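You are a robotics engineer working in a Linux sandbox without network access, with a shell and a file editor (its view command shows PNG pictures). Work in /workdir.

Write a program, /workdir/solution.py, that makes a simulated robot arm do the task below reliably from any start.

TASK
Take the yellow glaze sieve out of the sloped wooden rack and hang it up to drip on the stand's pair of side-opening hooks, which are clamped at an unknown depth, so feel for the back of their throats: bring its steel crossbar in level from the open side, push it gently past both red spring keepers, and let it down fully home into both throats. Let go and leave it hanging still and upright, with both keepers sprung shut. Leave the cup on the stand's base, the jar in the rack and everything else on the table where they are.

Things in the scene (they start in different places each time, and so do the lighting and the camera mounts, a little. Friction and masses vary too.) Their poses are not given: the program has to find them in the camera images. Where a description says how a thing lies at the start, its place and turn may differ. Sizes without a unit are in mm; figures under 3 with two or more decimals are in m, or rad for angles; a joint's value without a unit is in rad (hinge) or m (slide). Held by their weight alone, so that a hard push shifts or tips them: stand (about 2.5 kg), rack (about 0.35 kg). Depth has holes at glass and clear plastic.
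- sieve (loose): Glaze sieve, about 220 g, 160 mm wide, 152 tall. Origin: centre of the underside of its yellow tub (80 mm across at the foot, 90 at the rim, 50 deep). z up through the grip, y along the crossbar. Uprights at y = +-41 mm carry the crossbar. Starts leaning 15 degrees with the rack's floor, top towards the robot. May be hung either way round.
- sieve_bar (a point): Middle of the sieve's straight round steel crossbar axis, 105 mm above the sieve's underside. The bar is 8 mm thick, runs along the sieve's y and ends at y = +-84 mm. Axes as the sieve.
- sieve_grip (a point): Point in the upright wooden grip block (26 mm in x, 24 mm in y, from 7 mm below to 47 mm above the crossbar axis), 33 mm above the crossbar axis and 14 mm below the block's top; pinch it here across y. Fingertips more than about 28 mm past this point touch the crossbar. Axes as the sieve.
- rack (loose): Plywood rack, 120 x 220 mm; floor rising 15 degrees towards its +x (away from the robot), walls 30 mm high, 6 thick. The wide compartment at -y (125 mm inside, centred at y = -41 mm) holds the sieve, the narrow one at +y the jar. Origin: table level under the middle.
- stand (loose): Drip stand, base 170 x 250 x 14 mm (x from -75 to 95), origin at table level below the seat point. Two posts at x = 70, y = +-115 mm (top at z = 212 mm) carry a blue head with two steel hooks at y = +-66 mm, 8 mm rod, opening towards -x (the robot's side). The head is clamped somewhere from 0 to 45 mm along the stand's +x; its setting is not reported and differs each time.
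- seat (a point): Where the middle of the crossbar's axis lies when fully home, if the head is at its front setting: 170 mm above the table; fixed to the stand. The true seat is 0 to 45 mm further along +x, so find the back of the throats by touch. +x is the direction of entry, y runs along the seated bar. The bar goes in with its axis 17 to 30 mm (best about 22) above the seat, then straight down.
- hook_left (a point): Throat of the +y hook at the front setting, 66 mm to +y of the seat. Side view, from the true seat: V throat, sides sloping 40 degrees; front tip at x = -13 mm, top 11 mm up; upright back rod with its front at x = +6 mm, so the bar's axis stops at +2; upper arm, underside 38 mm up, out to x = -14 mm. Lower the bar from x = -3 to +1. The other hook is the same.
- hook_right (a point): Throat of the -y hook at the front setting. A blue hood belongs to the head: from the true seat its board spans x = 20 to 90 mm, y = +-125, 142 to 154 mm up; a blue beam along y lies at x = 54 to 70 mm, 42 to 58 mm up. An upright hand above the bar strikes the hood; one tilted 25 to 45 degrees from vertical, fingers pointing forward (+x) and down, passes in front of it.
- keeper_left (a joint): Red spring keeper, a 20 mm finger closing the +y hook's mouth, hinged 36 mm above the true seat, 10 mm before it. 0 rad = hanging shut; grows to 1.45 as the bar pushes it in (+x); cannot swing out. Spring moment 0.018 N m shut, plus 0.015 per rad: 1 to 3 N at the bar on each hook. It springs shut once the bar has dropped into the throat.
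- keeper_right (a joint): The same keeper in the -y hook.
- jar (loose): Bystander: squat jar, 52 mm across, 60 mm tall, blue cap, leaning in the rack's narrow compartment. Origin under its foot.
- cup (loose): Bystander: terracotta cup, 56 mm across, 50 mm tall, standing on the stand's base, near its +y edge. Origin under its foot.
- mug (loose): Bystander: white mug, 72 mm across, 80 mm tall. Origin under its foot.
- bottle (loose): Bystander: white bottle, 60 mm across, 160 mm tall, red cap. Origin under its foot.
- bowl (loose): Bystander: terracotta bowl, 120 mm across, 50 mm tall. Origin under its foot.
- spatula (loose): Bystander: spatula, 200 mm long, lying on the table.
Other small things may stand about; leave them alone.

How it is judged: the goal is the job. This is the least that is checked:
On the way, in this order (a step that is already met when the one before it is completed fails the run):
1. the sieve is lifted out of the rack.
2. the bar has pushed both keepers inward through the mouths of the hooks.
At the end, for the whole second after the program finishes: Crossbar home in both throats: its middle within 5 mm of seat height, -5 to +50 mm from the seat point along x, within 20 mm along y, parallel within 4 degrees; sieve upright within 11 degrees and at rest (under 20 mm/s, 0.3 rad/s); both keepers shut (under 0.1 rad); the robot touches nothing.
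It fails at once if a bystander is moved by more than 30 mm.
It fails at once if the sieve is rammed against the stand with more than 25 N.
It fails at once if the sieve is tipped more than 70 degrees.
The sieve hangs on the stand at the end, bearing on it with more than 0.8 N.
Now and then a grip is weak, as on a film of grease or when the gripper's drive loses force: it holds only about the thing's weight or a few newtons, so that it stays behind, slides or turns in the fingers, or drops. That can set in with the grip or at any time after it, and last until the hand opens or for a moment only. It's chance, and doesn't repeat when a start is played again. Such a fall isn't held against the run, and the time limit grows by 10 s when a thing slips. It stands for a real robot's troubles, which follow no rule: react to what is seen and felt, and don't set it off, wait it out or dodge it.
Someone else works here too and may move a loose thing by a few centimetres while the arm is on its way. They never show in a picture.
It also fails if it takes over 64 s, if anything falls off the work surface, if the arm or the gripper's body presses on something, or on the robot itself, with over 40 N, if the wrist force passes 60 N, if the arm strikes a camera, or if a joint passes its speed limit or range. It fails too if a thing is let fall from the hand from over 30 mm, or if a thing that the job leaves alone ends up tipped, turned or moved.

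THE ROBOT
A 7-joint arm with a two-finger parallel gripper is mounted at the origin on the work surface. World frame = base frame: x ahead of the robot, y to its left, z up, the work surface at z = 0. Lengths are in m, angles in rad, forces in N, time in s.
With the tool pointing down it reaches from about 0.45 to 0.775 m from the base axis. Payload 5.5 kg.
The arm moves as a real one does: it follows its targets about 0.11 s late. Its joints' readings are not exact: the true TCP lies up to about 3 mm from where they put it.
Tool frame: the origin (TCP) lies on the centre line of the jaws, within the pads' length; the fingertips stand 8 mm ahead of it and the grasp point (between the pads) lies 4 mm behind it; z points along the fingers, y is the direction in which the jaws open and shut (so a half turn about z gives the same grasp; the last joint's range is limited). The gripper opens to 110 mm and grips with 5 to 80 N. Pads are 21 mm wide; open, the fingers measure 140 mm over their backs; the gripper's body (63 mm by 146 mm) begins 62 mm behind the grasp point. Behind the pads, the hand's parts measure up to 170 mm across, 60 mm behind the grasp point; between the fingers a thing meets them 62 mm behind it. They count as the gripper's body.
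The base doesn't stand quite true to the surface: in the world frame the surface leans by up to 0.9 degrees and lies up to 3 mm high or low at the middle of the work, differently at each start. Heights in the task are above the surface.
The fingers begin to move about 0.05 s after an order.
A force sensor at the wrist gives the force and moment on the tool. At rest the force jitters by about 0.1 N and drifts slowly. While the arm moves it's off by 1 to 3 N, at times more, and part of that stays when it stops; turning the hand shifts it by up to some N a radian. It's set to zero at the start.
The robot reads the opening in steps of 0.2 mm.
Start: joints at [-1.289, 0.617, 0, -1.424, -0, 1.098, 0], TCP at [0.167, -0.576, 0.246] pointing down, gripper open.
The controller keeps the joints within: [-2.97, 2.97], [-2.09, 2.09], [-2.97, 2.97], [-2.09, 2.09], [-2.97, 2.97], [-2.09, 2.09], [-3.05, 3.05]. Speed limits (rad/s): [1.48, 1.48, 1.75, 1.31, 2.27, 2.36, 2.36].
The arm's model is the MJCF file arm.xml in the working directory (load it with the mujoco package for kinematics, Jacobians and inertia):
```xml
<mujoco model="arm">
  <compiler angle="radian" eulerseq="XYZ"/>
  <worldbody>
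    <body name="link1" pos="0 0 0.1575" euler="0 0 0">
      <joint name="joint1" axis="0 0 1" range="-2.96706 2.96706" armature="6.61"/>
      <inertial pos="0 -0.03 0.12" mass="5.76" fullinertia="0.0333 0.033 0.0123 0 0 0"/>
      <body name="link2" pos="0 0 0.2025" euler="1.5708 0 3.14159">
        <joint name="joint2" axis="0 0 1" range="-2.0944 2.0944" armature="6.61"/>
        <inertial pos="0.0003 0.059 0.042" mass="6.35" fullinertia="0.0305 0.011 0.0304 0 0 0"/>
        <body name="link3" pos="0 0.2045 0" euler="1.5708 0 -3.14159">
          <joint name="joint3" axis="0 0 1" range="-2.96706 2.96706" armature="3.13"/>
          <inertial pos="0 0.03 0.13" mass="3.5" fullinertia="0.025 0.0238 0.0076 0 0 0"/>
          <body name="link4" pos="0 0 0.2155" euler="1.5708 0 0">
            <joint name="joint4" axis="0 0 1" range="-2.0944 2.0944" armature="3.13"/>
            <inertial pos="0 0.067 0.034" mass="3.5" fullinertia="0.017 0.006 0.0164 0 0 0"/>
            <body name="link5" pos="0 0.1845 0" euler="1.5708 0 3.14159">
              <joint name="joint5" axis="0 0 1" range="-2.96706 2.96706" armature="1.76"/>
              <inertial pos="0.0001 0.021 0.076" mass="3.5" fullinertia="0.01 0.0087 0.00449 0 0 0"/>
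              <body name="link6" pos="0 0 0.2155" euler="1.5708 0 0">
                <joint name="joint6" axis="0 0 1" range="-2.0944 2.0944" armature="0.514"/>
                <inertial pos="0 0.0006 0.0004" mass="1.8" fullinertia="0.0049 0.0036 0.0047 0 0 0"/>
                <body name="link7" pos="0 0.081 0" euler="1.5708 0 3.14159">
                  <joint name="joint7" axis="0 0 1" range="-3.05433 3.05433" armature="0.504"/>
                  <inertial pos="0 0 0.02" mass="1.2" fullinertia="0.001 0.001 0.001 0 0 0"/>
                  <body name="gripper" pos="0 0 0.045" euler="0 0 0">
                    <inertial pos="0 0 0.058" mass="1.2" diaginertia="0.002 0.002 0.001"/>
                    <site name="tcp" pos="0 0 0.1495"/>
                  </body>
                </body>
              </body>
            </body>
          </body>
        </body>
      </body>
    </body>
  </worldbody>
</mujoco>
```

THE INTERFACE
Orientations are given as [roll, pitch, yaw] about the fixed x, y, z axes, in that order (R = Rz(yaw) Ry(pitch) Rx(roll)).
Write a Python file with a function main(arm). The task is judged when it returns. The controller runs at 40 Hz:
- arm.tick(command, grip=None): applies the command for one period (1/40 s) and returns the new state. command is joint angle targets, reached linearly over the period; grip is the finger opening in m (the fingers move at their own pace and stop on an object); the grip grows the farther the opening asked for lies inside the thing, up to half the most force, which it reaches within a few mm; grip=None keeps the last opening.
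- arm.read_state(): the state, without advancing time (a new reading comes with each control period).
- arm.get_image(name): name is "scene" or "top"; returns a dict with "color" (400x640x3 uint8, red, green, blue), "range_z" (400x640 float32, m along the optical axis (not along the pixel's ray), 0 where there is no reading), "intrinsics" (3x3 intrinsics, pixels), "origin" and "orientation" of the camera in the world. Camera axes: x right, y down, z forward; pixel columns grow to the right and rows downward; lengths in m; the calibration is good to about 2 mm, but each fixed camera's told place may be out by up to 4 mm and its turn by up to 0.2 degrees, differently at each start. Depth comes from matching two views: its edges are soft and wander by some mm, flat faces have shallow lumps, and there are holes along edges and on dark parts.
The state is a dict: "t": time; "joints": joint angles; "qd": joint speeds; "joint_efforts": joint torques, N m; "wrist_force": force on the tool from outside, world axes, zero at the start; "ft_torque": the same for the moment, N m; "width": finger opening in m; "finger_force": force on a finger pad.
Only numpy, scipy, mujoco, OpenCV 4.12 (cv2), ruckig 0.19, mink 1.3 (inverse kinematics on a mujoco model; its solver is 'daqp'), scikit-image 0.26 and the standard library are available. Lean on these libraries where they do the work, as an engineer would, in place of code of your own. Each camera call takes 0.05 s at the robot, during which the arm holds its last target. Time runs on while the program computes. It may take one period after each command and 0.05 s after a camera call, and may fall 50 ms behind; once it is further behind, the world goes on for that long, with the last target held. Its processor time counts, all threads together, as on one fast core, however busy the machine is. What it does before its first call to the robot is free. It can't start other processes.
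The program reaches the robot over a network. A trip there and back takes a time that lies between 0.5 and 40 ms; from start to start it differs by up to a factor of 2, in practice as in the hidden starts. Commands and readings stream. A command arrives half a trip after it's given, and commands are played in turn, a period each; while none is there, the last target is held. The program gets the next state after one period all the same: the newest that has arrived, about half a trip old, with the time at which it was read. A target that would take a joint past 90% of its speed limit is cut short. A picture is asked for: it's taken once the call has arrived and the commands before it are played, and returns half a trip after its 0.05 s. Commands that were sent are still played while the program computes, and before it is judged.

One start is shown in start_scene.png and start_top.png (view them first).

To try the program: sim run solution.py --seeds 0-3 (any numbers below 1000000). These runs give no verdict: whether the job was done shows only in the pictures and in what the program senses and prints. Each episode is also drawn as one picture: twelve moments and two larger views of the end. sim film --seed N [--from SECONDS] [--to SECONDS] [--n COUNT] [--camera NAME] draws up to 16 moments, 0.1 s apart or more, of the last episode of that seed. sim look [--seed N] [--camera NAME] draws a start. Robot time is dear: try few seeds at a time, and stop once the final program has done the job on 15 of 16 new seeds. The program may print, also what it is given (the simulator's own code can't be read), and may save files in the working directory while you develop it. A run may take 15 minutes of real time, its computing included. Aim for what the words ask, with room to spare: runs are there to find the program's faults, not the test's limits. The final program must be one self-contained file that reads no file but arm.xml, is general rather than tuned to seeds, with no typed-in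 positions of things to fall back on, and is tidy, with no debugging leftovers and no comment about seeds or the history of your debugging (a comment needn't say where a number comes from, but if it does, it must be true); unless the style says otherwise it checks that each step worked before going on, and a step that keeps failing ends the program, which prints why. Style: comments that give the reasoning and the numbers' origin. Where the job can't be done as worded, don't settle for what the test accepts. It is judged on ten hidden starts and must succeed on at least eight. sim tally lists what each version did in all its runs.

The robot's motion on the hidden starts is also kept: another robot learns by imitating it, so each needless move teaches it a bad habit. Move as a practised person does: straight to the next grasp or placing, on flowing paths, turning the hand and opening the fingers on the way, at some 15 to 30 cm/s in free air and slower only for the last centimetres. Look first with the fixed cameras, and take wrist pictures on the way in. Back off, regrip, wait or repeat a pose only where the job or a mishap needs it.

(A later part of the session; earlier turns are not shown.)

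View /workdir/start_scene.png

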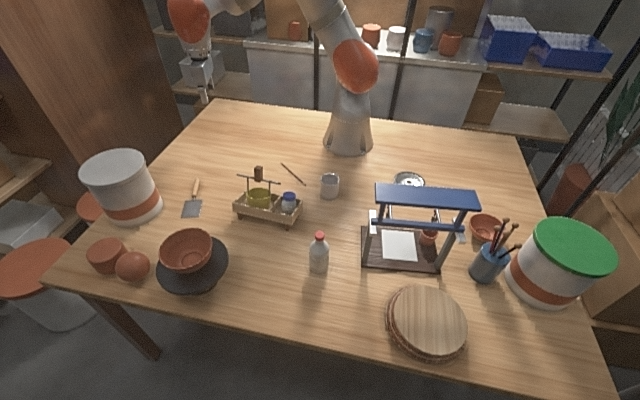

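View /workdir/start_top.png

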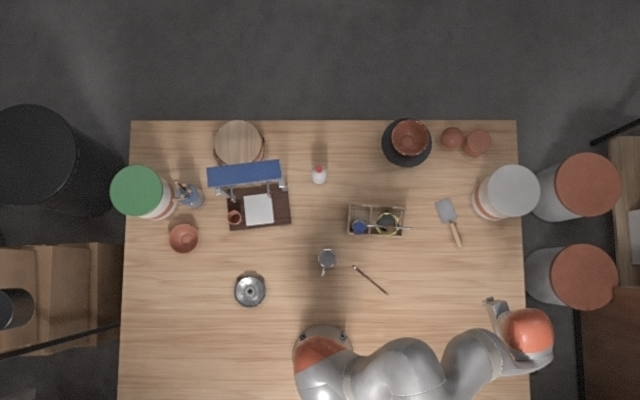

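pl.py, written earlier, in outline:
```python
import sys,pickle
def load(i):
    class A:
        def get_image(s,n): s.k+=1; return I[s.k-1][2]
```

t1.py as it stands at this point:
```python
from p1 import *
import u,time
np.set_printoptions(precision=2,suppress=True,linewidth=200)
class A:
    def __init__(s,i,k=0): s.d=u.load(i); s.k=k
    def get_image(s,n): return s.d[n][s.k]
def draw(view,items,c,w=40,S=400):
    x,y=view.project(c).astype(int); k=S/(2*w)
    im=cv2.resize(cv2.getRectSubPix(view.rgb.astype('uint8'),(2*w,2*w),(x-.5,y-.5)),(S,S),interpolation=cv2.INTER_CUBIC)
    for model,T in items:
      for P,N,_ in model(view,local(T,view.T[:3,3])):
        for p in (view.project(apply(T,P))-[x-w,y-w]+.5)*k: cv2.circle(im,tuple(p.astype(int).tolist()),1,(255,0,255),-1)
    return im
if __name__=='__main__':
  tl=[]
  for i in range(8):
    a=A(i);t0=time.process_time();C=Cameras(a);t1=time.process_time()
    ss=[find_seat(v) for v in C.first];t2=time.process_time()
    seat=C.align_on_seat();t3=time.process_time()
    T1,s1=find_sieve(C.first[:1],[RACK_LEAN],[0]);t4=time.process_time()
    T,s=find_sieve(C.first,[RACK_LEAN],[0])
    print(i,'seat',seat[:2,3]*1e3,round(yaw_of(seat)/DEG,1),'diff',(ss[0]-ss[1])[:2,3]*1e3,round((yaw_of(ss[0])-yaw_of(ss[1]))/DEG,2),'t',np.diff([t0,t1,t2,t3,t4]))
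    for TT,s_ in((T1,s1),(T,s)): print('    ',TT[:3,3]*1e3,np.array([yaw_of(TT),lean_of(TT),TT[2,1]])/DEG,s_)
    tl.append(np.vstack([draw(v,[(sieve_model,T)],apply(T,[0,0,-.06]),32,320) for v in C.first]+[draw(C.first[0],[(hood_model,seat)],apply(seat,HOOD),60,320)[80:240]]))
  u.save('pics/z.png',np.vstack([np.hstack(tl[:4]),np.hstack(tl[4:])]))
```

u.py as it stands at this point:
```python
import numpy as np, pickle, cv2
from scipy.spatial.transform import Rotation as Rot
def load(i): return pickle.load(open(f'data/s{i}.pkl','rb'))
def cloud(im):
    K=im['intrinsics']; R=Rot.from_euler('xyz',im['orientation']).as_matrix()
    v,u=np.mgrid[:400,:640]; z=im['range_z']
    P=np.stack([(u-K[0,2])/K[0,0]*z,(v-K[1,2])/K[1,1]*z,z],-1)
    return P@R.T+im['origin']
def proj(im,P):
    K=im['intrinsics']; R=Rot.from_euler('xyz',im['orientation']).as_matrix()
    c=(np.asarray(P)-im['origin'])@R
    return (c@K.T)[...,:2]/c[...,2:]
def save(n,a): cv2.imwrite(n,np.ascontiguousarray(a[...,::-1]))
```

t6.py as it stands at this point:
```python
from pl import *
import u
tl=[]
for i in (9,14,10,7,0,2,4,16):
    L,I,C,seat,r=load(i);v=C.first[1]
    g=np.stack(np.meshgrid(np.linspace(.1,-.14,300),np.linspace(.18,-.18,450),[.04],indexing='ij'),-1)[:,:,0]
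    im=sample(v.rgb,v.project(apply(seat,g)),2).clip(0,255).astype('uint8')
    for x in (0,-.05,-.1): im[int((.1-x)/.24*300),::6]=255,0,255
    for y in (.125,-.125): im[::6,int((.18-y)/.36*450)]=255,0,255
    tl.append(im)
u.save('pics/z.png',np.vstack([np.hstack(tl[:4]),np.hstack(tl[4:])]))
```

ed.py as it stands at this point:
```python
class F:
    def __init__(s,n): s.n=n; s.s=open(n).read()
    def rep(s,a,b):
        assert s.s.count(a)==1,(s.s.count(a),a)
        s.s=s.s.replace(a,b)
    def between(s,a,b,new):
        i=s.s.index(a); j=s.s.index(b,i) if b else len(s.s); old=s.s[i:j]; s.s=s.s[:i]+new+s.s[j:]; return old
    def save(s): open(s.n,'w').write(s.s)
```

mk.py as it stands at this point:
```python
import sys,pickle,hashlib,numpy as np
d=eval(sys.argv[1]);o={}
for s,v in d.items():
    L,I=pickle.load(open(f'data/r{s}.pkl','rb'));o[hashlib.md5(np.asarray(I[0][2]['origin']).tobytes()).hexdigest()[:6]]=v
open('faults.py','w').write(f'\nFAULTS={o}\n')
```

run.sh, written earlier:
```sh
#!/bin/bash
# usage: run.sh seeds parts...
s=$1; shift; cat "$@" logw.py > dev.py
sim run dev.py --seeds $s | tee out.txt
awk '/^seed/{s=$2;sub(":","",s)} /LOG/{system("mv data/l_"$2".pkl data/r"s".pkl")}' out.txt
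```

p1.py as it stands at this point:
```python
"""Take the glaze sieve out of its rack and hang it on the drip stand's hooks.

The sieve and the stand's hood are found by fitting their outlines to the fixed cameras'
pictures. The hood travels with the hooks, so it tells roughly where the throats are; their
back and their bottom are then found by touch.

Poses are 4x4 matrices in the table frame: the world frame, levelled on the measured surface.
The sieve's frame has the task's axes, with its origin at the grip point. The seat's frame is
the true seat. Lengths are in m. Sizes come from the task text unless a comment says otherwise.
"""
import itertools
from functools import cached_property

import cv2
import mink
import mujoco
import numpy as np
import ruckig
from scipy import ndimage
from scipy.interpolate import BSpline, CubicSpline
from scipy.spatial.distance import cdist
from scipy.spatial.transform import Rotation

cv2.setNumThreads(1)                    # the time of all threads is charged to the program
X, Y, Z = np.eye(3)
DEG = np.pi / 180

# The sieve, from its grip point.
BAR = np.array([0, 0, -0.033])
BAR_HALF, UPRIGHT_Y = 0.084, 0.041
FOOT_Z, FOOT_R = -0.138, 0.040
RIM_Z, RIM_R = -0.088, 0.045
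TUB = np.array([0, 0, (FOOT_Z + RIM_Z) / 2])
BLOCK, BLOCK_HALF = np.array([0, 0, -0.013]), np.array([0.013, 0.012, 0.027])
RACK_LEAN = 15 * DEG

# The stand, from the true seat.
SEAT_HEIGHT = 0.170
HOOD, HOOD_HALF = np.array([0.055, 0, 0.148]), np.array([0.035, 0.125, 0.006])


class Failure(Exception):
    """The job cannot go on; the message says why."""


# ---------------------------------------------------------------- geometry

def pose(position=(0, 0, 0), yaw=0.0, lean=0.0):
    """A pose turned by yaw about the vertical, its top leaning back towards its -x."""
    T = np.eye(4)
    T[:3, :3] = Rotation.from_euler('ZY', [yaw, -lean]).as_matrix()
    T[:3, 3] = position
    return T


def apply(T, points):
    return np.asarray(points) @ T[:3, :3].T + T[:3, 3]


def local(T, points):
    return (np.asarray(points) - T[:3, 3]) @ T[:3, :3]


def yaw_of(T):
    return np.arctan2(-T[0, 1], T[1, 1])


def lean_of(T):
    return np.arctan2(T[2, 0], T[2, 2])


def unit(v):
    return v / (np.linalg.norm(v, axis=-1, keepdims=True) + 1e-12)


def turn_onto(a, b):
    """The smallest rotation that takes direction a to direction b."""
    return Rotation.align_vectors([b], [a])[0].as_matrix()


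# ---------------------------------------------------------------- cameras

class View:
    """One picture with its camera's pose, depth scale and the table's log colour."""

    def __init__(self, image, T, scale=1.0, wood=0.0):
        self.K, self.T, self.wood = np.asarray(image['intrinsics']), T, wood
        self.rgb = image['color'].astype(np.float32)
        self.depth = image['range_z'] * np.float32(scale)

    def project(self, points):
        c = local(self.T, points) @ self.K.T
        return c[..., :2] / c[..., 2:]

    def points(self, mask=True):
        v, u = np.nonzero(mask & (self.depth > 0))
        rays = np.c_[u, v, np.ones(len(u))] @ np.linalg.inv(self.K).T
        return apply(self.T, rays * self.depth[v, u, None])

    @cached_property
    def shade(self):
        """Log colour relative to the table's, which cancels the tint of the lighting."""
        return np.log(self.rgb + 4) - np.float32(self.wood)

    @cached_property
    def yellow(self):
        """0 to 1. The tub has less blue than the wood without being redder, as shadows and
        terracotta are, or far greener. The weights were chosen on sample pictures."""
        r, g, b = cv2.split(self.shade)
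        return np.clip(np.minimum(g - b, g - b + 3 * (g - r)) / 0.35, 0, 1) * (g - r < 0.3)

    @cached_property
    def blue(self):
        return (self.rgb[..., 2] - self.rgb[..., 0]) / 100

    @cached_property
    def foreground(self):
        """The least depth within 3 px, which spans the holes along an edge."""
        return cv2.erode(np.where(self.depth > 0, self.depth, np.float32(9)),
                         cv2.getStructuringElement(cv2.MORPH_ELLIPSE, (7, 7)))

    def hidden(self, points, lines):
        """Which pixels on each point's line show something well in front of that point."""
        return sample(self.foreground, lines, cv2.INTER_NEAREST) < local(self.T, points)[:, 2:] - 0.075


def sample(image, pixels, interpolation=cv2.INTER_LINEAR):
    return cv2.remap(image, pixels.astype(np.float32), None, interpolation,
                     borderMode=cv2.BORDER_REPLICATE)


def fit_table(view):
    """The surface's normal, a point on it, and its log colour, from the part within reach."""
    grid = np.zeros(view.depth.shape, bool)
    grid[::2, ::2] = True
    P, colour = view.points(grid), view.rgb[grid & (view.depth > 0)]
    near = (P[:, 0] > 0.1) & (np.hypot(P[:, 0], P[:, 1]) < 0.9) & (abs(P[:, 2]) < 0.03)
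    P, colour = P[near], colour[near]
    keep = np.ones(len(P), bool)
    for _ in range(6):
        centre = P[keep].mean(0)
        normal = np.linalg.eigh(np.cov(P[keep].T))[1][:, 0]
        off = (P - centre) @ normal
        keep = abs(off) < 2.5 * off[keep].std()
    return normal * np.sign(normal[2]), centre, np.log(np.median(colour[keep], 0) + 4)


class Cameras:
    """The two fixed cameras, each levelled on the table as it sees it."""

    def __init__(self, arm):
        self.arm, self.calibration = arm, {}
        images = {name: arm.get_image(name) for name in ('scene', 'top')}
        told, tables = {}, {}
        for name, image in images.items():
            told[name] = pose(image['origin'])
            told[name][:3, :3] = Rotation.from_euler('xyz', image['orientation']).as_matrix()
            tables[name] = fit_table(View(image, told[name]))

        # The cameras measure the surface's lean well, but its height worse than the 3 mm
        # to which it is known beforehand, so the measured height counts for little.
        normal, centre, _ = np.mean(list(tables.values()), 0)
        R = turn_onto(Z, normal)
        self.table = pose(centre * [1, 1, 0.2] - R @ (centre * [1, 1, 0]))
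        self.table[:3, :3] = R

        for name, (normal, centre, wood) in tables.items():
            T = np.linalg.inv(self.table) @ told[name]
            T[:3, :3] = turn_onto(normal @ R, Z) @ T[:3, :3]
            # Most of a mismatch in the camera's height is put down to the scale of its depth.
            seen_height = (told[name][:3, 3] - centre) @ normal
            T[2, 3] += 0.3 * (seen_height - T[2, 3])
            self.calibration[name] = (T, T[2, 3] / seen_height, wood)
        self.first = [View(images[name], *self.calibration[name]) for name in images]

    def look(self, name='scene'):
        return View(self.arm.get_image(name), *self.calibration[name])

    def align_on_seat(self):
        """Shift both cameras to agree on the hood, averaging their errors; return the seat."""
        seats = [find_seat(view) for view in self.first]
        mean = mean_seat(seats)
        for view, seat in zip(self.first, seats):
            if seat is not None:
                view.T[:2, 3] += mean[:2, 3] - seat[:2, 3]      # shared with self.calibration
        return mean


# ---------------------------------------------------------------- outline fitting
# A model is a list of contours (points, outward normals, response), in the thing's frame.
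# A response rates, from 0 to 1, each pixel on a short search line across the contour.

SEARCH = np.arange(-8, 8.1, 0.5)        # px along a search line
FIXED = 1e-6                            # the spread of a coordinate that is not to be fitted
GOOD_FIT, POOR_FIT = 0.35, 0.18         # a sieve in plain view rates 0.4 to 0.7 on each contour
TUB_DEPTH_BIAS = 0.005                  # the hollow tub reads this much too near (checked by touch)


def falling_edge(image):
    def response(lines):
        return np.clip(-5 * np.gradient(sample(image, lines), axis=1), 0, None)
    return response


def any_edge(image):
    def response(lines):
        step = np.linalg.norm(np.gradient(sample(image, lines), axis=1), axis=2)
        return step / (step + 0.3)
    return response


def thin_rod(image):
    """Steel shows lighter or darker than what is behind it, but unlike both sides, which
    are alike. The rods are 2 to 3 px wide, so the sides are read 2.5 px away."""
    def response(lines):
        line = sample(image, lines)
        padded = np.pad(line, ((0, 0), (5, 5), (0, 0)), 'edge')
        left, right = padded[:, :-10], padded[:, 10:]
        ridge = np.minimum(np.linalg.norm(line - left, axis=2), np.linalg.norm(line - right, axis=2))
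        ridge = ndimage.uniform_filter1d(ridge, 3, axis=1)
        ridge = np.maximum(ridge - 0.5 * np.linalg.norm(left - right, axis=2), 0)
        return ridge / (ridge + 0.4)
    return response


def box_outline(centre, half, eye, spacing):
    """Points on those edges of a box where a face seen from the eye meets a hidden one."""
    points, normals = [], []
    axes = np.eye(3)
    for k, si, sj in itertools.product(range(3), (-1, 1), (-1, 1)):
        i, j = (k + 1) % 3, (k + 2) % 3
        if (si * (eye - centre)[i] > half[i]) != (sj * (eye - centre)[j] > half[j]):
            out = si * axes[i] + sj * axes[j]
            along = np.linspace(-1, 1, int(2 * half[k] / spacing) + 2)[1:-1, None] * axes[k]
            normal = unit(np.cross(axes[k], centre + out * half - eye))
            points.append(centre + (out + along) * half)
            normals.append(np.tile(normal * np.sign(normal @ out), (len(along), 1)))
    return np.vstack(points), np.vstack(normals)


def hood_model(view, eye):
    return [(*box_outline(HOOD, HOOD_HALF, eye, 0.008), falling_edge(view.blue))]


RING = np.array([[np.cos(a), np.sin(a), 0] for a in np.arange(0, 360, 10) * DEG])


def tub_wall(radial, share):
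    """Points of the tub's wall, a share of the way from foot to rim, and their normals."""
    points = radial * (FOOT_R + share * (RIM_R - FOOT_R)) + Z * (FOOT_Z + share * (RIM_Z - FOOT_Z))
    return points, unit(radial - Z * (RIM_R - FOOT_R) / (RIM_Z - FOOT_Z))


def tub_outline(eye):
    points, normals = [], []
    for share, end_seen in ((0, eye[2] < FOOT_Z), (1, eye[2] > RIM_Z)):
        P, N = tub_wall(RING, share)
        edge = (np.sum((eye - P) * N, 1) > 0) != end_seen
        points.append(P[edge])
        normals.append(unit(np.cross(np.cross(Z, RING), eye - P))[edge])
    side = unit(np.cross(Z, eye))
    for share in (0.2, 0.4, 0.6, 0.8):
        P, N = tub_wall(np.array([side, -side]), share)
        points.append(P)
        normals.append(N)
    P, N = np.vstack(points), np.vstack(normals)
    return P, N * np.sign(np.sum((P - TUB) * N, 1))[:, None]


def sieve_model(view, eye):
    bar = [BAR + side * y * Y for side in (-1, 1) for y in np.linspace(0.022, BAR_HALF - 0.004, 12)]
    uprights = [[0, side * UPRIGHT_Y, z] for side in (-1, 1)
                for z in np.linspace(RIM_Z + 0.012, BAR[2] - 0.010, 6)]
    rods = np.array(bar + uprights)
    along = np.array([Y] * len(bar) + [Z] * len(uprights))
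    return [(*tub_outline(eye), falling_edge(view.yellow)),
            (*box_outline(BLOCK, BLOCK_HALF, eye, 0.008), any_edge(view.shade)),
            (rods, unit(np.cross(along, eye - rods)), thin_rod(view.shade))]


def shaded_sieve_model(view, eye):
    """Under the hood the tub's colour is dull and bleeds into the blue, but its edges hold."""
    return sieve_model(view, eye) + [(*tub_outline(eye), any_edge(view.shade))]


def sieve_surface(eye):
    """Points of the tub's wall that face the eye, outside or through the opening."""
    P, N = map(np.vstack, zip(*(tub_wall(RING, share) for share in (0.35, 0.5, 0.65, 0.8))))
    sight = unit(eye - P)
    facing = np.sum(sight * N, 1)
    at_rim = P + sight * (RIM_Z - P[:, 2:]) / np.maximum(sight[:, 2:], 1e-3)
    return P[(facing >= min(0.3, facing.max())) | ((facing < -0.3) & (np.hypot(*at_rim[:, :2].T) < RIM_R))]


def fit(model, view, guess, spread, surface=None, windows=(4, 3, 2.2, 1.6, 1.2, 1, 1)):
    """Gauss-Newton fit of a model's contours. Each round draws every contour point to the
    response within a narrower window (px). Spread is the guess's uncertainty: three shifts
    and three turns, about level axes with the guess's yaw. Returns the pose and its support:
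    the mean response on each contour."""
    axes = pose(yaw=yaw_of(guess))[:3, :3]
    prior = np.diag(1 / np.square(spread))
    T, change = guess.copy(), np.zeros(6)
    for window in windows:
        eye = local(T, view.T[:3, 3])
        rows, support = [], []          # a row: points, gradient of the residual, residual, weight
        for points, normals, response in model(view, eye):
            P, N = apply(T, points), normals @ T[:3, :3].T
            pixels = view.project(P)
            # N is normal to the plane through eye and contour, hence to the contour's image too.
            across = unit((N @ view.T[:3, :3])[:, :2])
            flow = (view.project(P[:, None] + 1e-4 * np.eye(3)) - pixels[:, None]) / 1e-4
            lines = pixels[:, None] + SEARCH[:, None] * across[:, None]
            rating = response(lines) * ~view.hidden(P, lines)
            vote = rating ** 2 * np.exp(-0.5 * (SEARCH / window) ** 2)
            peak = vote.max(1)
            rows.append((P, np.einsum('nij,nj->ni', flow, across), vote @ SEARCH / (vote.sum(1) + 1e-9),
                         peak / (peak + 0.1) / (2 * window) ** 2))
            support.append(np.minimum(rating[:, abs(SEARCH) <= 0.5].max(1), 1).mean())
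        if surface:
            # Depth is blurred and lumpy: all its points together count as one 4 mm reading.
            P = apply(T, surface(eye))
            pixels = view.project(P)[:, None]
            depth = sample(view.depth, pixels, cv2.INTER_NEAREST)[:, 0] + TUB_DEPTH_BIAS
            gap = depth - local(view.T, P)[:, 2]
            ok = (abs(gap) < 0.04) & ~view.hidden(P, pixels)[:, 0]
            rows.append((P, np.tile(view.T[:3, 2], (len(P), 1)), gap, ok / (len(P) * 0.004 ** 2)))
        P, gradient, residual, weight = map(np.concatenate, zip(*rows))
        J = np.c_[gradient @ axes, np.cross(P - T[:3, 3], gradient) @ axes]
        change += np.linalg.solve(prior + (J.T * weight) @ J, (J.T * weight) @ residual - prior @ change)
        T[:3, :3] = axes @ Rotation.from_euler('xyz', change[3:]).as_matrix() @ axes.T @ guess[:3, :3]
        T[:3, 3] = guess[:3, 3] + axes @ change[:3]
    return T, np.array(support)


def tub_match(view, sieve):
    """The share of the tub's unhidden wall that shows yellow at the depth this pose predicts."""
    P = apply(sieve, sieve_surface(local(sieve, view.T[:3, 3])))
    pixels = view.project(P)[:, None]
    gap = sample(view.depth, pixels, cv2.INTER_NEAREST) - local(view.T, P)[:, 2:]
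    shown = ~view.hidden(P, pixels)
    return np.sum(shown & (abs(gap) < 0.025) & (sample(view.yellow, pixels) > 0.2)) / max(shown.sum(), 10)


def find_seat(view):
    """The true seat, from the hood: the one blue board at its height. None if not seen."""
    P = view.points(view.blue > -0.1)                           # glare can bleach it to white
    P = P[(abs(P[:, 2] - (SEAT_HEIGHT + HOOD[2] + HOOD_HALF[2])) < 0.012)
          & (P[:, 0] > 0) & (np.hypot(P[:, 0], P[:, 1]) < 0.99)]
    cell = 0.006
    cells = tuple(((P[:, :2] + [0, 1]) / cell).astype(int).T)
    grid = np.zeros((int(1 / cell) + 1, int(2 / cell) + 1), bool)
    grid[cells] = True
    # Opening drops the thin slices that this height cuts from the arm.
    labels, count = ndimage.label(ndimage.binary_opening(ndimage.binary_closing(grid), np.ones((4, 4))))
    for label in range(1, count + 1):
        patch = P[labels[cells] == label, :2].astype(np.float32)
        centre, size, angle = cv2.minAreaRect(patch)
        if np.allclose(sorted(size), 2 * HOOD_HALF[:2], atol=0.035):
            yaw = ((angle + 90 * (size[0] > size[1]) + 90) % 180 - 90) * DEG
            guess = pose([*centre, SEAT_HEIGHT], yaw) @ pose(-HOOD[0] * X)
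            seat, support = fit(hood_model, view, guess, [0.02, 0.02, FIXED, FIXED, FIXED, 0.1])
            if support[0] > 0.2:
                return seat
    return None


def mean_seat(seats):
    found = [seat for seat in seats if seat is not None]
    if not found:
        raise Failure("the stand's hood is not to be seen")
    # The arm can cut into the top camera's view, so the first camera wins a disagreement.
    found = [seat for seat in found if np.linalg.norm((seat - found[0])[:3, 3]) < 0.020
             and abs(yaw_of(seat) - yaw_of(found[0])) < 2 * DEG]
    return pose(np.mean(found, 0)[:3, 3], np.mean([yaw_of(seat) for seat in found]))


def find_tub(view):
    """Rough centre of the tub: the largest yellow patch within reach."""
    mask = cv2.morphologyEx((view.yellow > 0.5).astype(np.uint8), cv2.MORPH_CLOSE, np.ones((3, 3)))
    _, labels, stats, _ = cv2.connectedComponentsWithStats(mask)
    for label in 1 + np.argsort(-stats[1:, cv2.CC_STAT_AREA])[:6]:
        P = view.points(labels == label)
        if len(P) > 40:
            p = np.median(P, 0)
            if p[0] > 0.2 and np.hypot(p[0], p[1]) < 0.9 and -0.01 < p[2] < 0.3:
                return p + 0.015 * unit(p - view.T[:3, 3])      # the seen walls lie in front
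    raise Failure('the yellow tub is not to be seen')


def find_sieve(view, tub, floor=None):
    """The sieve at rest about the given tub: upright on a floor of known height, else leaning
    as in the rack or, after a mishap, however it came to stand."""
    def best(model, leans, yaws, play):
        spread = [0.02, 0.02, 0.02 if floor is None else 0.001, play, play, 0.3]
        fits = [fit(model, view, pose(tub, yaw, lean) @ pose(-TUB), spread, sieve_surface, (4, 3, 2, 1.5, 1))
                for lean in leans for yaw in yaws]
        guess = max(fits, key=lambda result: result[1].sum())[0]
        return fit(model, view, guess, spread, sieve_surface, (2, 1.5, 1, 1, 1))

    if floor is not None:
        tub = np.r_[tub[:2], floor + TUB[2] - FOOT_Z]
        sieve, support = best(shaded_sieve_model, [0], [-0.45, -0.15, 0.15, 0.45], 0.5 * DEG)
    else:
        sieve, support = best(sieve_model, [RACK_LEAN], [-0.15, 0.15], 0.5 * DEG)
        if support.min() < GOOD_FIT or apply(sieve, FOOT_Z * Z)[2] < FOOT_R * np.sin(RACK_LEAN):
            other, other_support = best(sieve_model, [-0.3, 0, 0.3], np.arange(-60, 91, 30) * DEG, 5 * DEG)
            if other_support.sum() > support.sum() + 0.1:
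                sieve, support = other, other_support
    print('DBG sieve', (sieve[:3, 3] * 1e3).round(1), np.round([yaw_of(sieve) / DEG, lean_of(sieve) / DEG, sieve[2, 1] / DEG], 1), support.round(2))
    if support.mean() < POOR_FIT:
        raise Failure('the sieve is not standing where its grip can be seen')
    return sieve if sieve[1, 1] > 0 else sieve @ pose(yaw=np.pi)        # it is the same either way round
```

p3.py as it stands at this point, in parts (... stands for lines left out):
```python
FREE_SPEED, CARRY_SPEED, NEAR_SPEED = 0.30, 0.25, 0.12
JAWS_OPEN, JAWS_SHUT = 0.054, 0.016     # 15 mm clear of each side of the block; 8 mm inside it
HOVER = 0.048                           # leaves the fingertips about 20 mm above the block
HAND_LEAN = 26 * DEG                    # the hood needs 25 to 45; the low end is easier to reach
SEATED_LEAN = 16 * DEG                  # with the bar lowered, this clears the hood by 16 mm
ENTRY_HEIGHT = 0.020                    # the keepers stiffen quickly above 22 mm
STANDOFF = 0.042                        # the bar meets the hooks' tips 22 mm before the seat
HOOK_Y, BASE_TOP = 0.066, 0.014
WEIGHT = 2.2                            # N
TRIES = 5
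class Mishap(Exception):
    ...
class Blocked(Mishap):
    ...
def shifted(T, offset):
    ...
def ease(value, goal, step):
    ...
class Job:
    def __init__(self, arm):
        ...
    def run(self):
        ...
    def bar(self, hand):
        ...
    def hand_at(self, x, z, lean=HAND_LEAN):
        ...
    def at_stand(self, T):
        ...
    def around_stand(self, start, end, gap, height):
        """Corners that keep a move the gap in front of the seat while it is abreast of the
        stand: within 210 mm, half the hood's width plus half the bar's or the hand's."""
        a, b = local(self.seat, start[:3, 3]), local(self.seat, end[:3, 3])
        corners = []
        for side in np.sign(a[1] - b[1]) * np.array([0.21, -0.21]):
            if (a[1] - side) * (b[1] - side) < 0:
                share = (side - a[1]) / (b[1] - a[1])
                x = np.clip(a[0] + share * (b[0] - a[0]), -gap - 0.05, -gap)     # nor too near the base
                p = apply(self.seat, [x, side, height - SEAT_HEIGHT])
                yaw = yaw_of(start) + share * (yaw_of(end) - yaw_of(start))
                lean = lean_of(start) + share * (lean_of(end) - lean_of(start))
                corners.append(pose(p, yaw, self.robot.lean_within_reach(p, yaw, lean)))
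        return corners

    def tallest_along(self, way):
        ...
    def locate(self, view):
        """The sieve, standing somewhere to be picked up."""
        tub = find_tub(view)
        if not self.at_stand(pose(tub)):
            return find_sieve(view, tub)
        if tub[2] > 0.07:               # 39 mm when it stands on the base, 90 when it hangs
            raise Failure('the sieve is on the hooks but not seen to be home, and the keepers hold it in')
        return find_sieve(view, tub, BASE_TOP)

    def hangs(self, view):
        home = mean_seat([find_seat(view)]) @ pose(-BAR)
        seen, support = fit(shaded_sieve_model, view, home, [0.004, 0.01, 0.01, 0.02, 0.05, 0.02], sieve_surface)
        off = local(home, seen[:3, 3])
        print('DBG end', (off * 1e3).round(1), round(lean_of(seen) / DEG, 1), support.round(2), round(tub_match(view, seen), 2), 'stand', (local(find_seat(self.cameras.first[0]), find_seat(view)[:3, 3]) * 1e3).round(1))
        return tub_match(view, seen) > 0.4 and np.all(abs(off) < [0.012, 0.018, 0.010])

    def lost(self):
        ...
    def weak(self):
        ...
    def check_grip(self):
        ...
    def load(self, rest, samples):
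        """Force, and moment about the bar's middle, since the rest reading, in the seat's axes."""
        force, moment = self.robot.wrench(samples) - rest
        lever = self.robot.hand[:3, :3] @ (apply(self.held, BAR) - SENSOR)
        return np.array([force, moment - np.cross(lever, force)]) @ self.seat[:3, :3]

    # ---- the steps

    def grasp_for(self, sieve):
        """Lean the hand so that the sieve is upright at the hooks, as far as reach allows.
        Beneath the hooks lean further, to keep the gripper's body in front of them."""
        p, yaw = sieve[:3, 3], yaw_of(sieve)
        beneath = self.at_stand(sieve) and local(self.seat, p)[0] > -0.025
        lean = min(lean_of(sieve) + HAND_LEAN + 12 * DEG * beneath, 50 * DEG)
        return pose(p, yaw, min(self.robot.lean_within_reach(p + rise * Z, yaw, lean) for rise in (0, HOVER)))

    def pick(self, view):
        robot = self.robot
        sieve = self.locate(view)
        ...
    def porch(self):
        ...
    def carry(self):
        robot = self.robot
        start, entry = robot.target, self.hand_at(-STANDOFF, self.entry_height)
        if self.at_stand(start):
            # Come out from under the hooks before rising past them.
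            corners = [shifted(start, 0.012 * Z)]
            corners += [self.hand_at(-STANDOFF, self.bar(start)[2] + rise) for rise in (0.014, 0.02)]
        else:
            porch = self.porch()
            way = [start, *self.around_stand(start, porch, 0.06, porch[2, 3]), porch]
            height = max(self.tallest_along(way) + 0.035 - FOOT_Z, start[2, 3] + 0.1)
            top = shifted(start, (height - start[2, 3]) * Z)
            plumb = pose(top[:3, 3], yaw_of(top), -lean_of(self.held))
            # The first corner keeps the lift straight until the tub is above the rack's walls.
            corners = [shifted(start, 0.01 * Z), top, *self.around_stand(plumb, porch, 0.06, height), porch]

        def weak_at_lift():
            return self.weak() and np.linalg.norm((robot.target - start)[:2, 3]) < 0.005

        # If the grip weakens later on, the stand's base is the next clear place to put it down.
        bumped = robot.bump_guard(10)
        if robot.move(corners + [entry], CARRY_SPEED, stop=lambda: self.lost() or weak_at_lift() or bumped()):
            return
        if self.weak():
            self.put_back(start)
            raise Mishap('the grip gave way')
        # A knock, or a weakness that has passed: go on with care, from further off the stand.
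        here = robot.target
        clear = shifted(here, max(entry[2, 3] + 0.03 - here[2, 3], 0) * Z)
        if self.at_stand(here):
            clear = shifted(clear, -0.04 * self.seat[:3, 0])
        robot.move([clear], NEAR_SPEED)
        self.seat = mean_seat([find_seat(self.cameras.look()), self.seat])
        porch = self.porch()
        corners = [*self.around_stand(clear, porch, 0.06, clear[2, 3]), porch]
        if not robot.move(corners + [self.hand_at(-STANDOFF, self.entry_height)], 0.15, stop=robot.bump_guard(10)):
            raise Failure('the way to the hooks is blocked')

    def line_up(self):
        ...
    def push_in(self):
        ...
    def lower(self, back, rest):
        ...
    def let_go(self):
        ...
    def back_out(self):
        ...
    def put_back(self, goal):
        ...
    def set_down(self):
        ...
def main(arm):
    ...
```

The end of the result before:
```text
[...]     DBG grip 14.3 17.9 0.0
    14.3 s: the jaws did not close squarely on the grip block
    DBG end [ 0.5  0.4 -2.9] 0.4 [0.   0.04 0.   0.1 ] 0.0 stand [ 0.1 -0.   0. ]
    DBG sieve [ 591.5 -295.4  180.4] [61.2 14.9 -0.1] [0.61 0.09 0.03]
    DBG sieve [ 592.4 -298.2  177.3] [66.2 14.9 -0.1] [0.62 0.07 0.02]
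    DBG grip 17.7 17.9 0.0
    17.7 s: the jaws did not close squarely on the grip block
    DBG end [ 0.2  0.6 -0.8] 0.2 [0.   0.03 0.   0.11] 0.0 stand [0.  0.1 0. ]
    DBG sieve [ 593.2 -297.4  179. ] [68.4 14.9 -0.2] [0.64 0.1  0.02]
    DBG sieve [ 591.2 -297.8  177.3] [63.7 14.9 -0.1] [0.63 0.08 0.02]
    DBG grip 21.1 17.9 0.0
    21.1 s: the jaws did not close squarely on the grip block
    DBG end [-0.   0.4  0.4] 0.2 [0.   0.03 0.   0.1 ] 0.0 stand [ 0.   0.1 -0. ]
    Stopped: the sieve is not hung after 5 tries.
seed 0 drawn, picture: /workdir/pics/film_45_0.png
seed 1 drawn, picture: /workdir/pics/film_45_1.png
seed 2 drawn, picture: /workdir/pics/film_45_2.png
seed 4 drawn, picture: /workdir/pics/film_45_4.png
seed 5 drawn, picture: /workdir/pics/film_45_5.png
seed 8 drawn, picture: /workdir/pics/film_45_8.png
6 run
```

```bash
cd /workdir; python pl.py 5:5:11 0:4:9 4:7:14; cat > t6.py <<'E'
from pl import *
from t1 import draw
import u
tl=[]
for i,k in ((1,3),(4,5),(8,3)):
    L,I,C,seat,r=load(i);v=View(I[k][2],*C.calibration['scene']);t=find_tub(v);print(t,local(seat,t))
    tl.append(draw(v,[],t,60,600))
u.save('pics/z.png',np.hstack(tl))
E
python t6.py
```

View /workdir/pics/z.png

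View /workdir/pics/p.png

```text
[ 0.62 -0.02  0.06] [ 0.06  0.24 -0.11]
[0.63 0.26 0.07] [ 0.09 -0.01 -0.1 ]
[ 0.62 -0.27  0.08] [-0.02 -0.53 -0.09]
```

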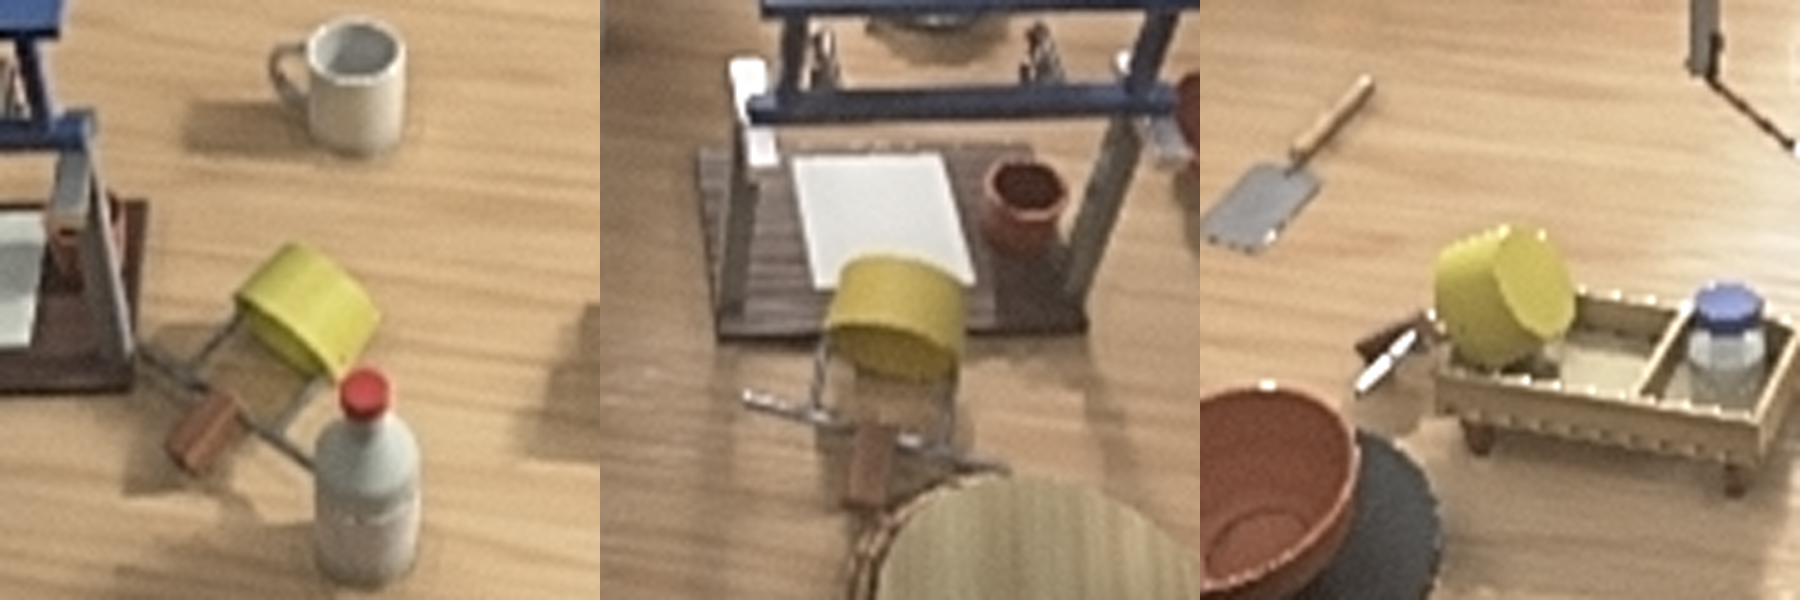

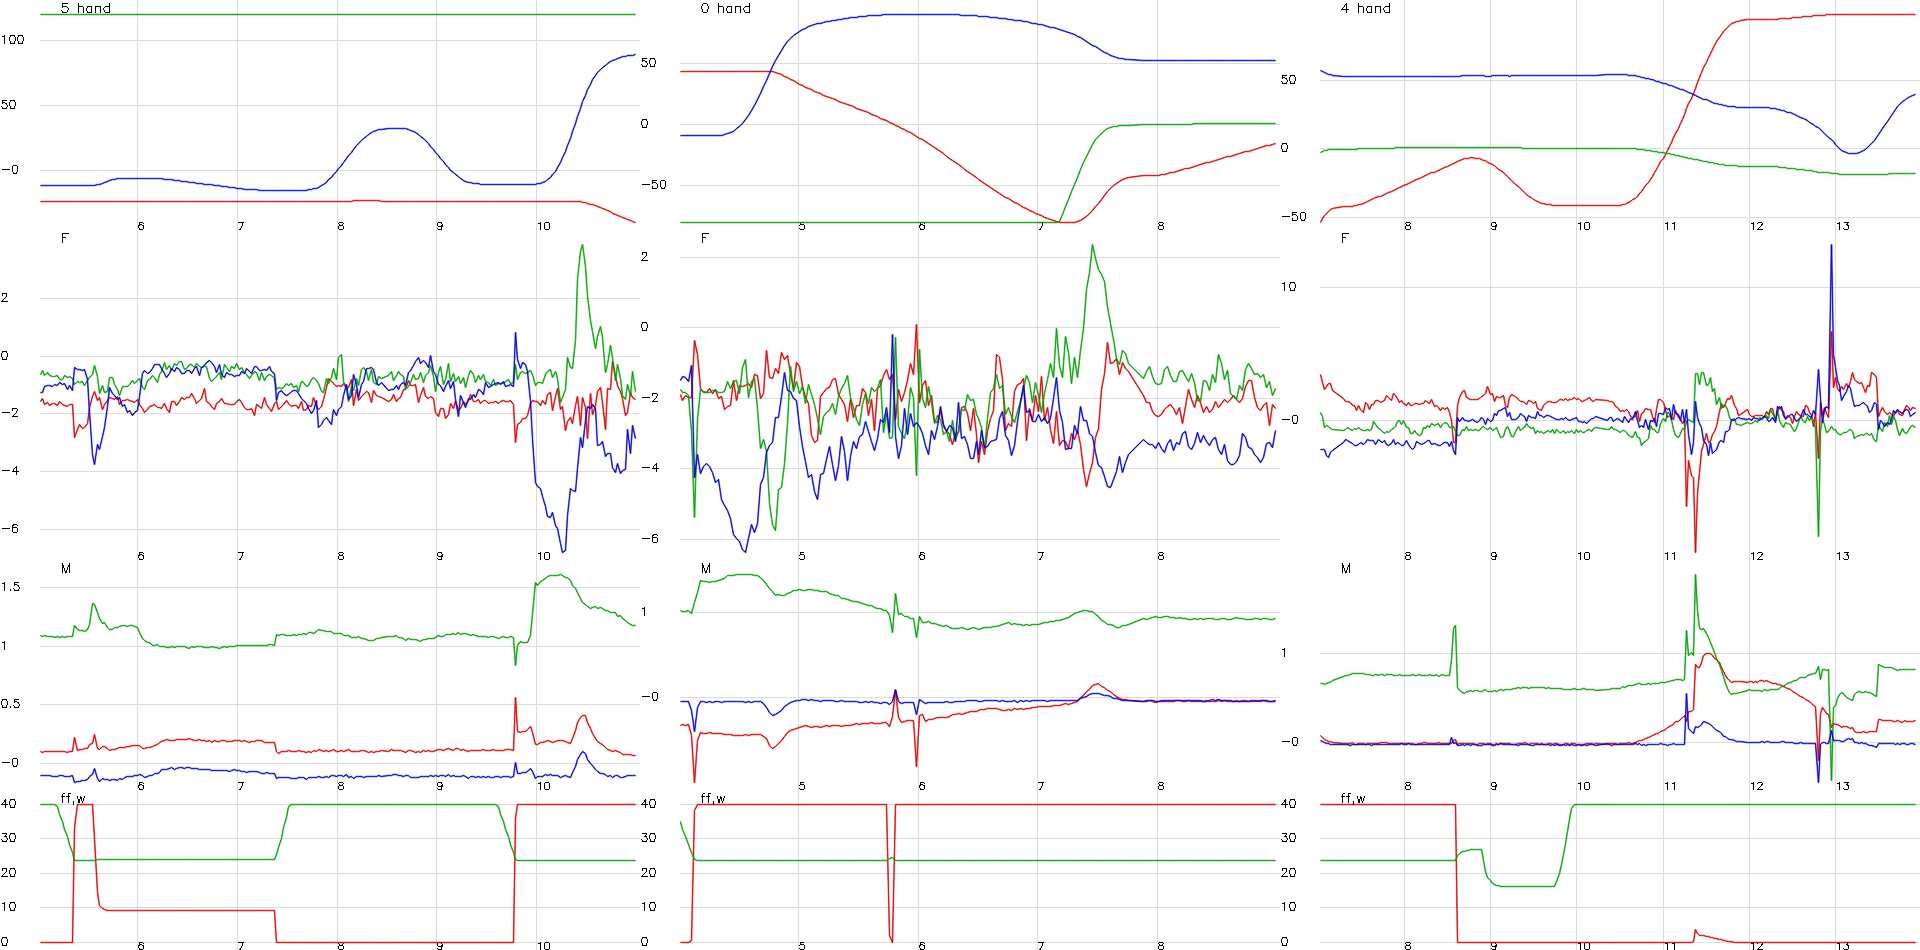

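```bash
cd /workdir; python - <<'E'
from ed import F
f=F('p1.py')
f.between('def find_sieve',None,'''def find_sieve(view, tub):
    """The sieve about the given tub: leaning as in the rack or, after a slip, however it stands."""
    def best(leans, yaws, play):
        spread = [0.02, 0.02, 0.02, play, play, 0.3]
        fits = [fit(sieve_model, view, pose(tub, yaw, lean) @ pose(-TUB), spread, sieve_surface, (4, 3, 2, 1.5, 1))
                for lean in leans for yaw in yaws]
        guess = max(fits, key=lambda result: result[1].sum())[0]
        return fit(sieve_model, view, guess, spread, sieve_surface, (2, 1.5, 1, 1, 1))

    sieve, support = best([RACK_LEAN], [-0.2, 0, 0.2], 0.5 * DEG)
    if support.min() < GOOD_FIT or apply(sieve, FOOT_Z * Z)[2] < FOOT_R * np.sin(RACK_LEAN):
        other, other_support = best([-0.3, 0, 0.3], np.arange(-60, 91, 30) * DEG, 5 * DEG)
        if other_support.sum() > support.sum() + 0.15:
            sieve, support = other, other_support
    print('DBG sieve', (sieve[:3, 3] * 1e3).round(1), np.round([yaw_of(sieve) / DEG, lean_of(sieve) / DEG, sieve[2, 1] / DEG], 1), support.round(2))
    # The tub's outline fits a fallen sieve too; only the block and the rods show that it stands.
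    if support[1:].mean() < POOR_FIT or sieve[2, 2] < np.cos(45 * DEG):
        raise Failure('the sieve has fallen over, or its grip is hidden')
    return sieve if sieve[1, 1] > 0 else sieve @ pose(yaw=np.pi)        # it is the same either way round
''')
f.rep("0.35, 0.18 ","0.32, 0.22 ")
f.save()
f=F('p3.py')
f.between("        if tub[2] > 0.07: ","    def hangs(",'''        # On the stand's base the head hides much of it, but its height and lean are known.
        guess = pose([*tub[:2], BASE_TOP - FOOT_Z], yaw_of(self.seat))
        sieve, support = fit(shaded_sieve_model, view, guess, [0.02, 0.02, FIXED, FIXED, FIXED, 0.05], sieve_surface,
                             (4, 4, 4, 3, 3, 2, 1.5, 1, 1))
        x, y, _ = local(self.seat, sieve[:3, 3])
        print('DBG tray', (local(self.seat, tub) * 1e3).round(), round(x * 1e3), round(y * 1e3), support.round(2), tub_match(view, sieve))
        if tub_match(view, sieve) < 0.5 or x > -0.028 or abs(y) > 0.04:
            raise Failure('the sieve is at the stand, but neither home nor standing clear of the hooks')
        return sieve

''')
f.between("    def grasp_for(","    def pick(",'''    def grasp_for(self, sieve):
        """Lean the hand so that the sieve will be upright at the hooks, as far as reach allows."""
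        p, yaw, lean = sieve[:3, 3], yaw_of(sieve), min(lean_of(sieve), RACK_LEAN) + HAND_LEAN
        return pose(p, yaw, min(self.robot.lean_within_reach(p + rise * Z, yaw, lean) for rise in (0, HOVER)))

''')
f.between("        if self.at_stand(start):\n            # Come out","            porch = self.porch()\n            way","        corners = []\n        if not self.at_stand(start):\n")
f.rep("from further off the stand.","from further off the stand.")
f.save()
E
python mk.py "{0:('carry',60,3,.001),2:('carry',85,9999,-.0003),4:('height',0,0,-.017),13:('height',0,0,-.008),14:('push_in',58,9999,-.0003),16:('lower',25,9999,.002)}"; bash run.sh 0,2,4,13,14,16 p1.py p2.py p3.py faults.py inj.py | grep -v -E "LOG|printed|DBG seat |landed"
```

```text
seed 0: ran (13.19 s, 0.1 s of it while the program computed)
  peaks (forces smoothed over 0.04 s; joint_speed as a share of its limit): {'wrist_N': 33.27, 'joint_speed': 0.63}
    FAULT ('carry', 60, 3, 0.001)
    DBG sieve [ 530.7 -236.5  160.3] [ 3.9 15.1 -0.1] [0.56 0.48 0.52]
    DBG sieve [ 531.3 -235.9  161.1] [ 4.2 15.1 -0. ] [0.56 0.54 0.52]
    DBG grip 4.2 23.8 39.7
    DBG line 7.7 [ 0.9 -0.2  0. ] off [  0.   -1.7 -12.8] [ 0.1 -1.2 26. ] [0.29 0.13 0.16 0.28] 0.97
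    7.7 s: the sieve has slid or turned in the fingers
    DBG end [-2.9 -2.6 -6.3] -4.1 [0.19 0.28 0.   0.2 ] 0.04 stand [ 0.6  0.  -0. ]
    DBG tray [ -63.    3. -141.] -88 -2 [0.34 0.16 0.06 0.23] 0.4166666666666667
    Stopped: the sieve is at the stand, but neither home nor standing clear of the hooks.
seed 2: ran (14.83 s, 0.12 s of it while the program computed)
  peaks (forces smoothed over 0.04 s; joint_speed as a share of its limit): {'wrist_N': 6.74, 'joint_speed': 0.61}
    FAULT ('carry', 85, 9999, -0.0003)
    DBG sieve [ 559.6 -259.3  160.3] [-5.8 15.1  0. ] [0.66 0.63 0.58]
    DBG sieve [ 560.6 -258.6  161. ] [-5.9 15.1 -0. ] [0.67 0.63 0.55]
    DBG grip 4.4 24.0 39.5
    DBG line 7.8 [ 1.8  0.1 -0. ] off [ 0.3 -1.  -2.9] [ 0.1 -2.7 26. ] [0.32 0.18 0.36 0.39] 0.98
    DBG keepers -16.8 back 2.0 [-3.1 -0.  -3. ] skew 1.68 z 20.0 peak 5.0
    DBG seated 12.4 3 [[0.4, -1.0], [-1.3, -1.0]] [[-0.0, 2.1], [-0.1, 1.8]] drop 22.7
    DBG end [0.  2.1 1.9] -1.5 [0.59 0.38 0.   0.42] 0.97 stand [ 0.8 -0.  -0. ]
    The sieve hangs in both throats.
seed 4: ran (18.22 s, 0.12 s of it while the program computed)
  peaks (forces smoothed over 0.04 s; joint_speed as a share of its limit): {'wrist_N': 5.74, 'joint_speed': 0.6}
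    FAULT ('height', 0, 0, -0.017)
    DBG sieve [ 530.7 -290.2  160.9] [11.1 15.2 -0.1] [0.58 0.52 0.6 ]
    DBG sieve [ 530.3 -290.4  160.1] [10.8 15.2 -0.1] [0.6  0.45 0.57]
    DBG grip 4.1 23.8 39.9
    6.0 s: the grip gave way
    DBG end [-1.2  1.7  8.4] -0.3 [0.   0.04 0.11 0.05] 0.0 stand [0.  0.2 0. ]
    DBG sieve [ 527.3 -290.6  159.7] [11.9 15.1 -0.1] [0.63 0.42 0.58]
    DBG grip 8.5 23.8 39.9
    DBG line 11.6 [ 0.7 -0.3  0. ] off [-0.3  0.5 -3.2] [ 0.1 -2.  26. ] [0.14 0.07 0.06 0.28] 0.93
    DBG keepers -13.4 back 4.9 [-3.1  0.  -2.6] skew -0.02 z 20.0 peak 4.9
    DBG seated 15.8 3 [[0.3, -0.3], [-0.3, -0.9]] [[0.0, 1.8], [0.1, 2.1]] drop 21.2
    DBG end [-0.9 -1.8  2.2] -0.5 [0.25 0.23 0.   0.38] 0.9 stand [ 0.6 -0.1 -0. ]
    The sieve hangs in both throats.
seed 13: ran (26.71 s, 0.11 s of it while the program computed)
  peaks (forces smoothed over 0.04 s; joint_speed as a share of its limit): {'wrist_N': 27.19, 'joint_speed': 0.61}
    FAULT ('height', 0, 0, -0.008)
    DBG sieve [506.4 230.2 161.1] [-5.7 15.2  0.1] [0.5  0.64 0.5 ]
    DBG sieve [506.9 230.2 161. ] [-6.2 15.2  0.1] [0.51 0.58 0.49]
    DBG grip 5.6 23.8 39.9
    DBG line 8.4 [0.5 0.4 0. ] off [-0.7  3.1  1. ] [ 2.7  1.3 26. ] [0.31 0.11 0.09 0.25] 1.0
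    9.7 s: the bar missed the mouths of the hooks
    DBG line 10.7 [1.8 2.2 0. ] off [-0.6  2.9 -0.8] [ 2.7  0.8 26. ] [0.29 0.15 0.08 0.22] 0.98
    11.9 s: the bar missed the mouths of the hooks
    DBG end [ -0.9   0.2 -32. ] 0.9 [0.12 0.1  0.02 0.22] 0.05 stand [5.4 0.  0. ]
    DBG tray [ -61.   -7. -143.] -49 5 [0.33 0.12 0.   0.17] 1.0
    DBG grip 19.6 23.8 39.9
    DBG line 20.4 [ 2.7  2.5 -0. ] off [-0.4  3.6 -1.3] [ 1.8  4.  26. ] [0.28 0.11 0.05 0.25] 0.91
    DBG keepers -19.0 back -0.4 [-2.9 -0.2 -2.6] skew -0.01 z 20.0 peak 4.4
    DBG seated 24.3 3 [[-0.2, -0.4], [0.7, -0.8]] [[-0.4, 2.4], [-0.4, 2.3]] drop 20.5
    DBG end [-0.5 -1.1  1.4] -0.2 [0.5  0.19 0.01 0.31] 0.92 stand [ 5.1 -0.5 -0. ]
    The sieve hangs in both throats.
seed 14: ran (17.72 s, 0.23 s of it while the program computed)
  peaks (forces smoothed over 0.04 s; joint_speed as a share of its limit): {'wrist_N': 20.58, 'joint_speed': 0.47}
    FAULT ('push_in', 58, 9999, -0.0003)
    DBG sieve [519.9 152.  159.7] [ 5.6 15.1  0. ] [0.39 0.51 0.54]
    DBG sieve [520.6 152.  160.4] [ 5.7 15.2  0.1] [0.4  0.54 0.54]
    DBG grip 5.2 24.0 39.6
    DBG line 8.0 [-0.6 -0.3  0. ] off [-0.3  5.8  1.5] [17.7 13.7 26. ] [0.23 0.19 0.35 0.24] 0.87
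    9.7 s: the grip gave way
    DBG end [-1.5 12.3  2.8] -1.3 [0.18 0.11 0.   0.21] 0.0 stand [-0.6 -0.5 -0. ]
    DBG sieve [ 480.8 -292.4  146.1] [16.1 15.   0.1] [0.3  0.13 0.  ]
    Stopped: the sieve has fallen over, or its grip is hidden.
seed 16: ran (14.33 s, 0.1 s of it while the program computed)
  peaks (forces smoothed over 0.04 s; joint_speed as a share of its limit): {'wrist_N': 6.84, 'joint_speed': 0.43}
    FAULT ('lower', 25, 9999, 0.002)
    DBG sieve [495.3 198.9 161.3] [13.1 15.1 -0.1] [0.54 0.59 0.58]
    DBG sieve [494.5 198.9 160.7] [12.6 15.1 -0.1] [0.54 0.61 0.59]
    DBG grip 5.4 23.8 39.9
    DBG line 8.5 [-0.2 -0.   0. ] off [-0.4  2.   1.9] [17.9 13.2 26. ] [0.27 0.01 0.17 0.17] 0.77
    DBG keepers -12.4 back 5.8 [-3.5 -0.2 -2.3] skew -0.15 z 20.0 peak 5.6
    DBG seated 12.0 3 [[0.3, -0.5], [0.3, -0.7]] [[0.1, 1.4], [0.1, 1.2]] drop 16.0
    DBG end [-1.2  1.3  3. ] 0.0 [0.35 0.17 0.02 0.25] 0.91 stand [ 0.2  0.1 -0. ]
    The sieve hangs in both throats.
seed 0 drawn, picture: /workdir/pics/film_51_0.png
seed 2 drawn, picture: /workdir/pics/film_51_2.png
seed 4 drawn, picture: /workdir/pics/film_51_4.png
seed 13 drawn, picture: /workdir/pics/film_51_13.png
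seed 14 drawn, picture: /workdir/pics/film_51_14.png
seed 16 drawn, picture: /workdir/pics/film_51_16.png
6 run
```

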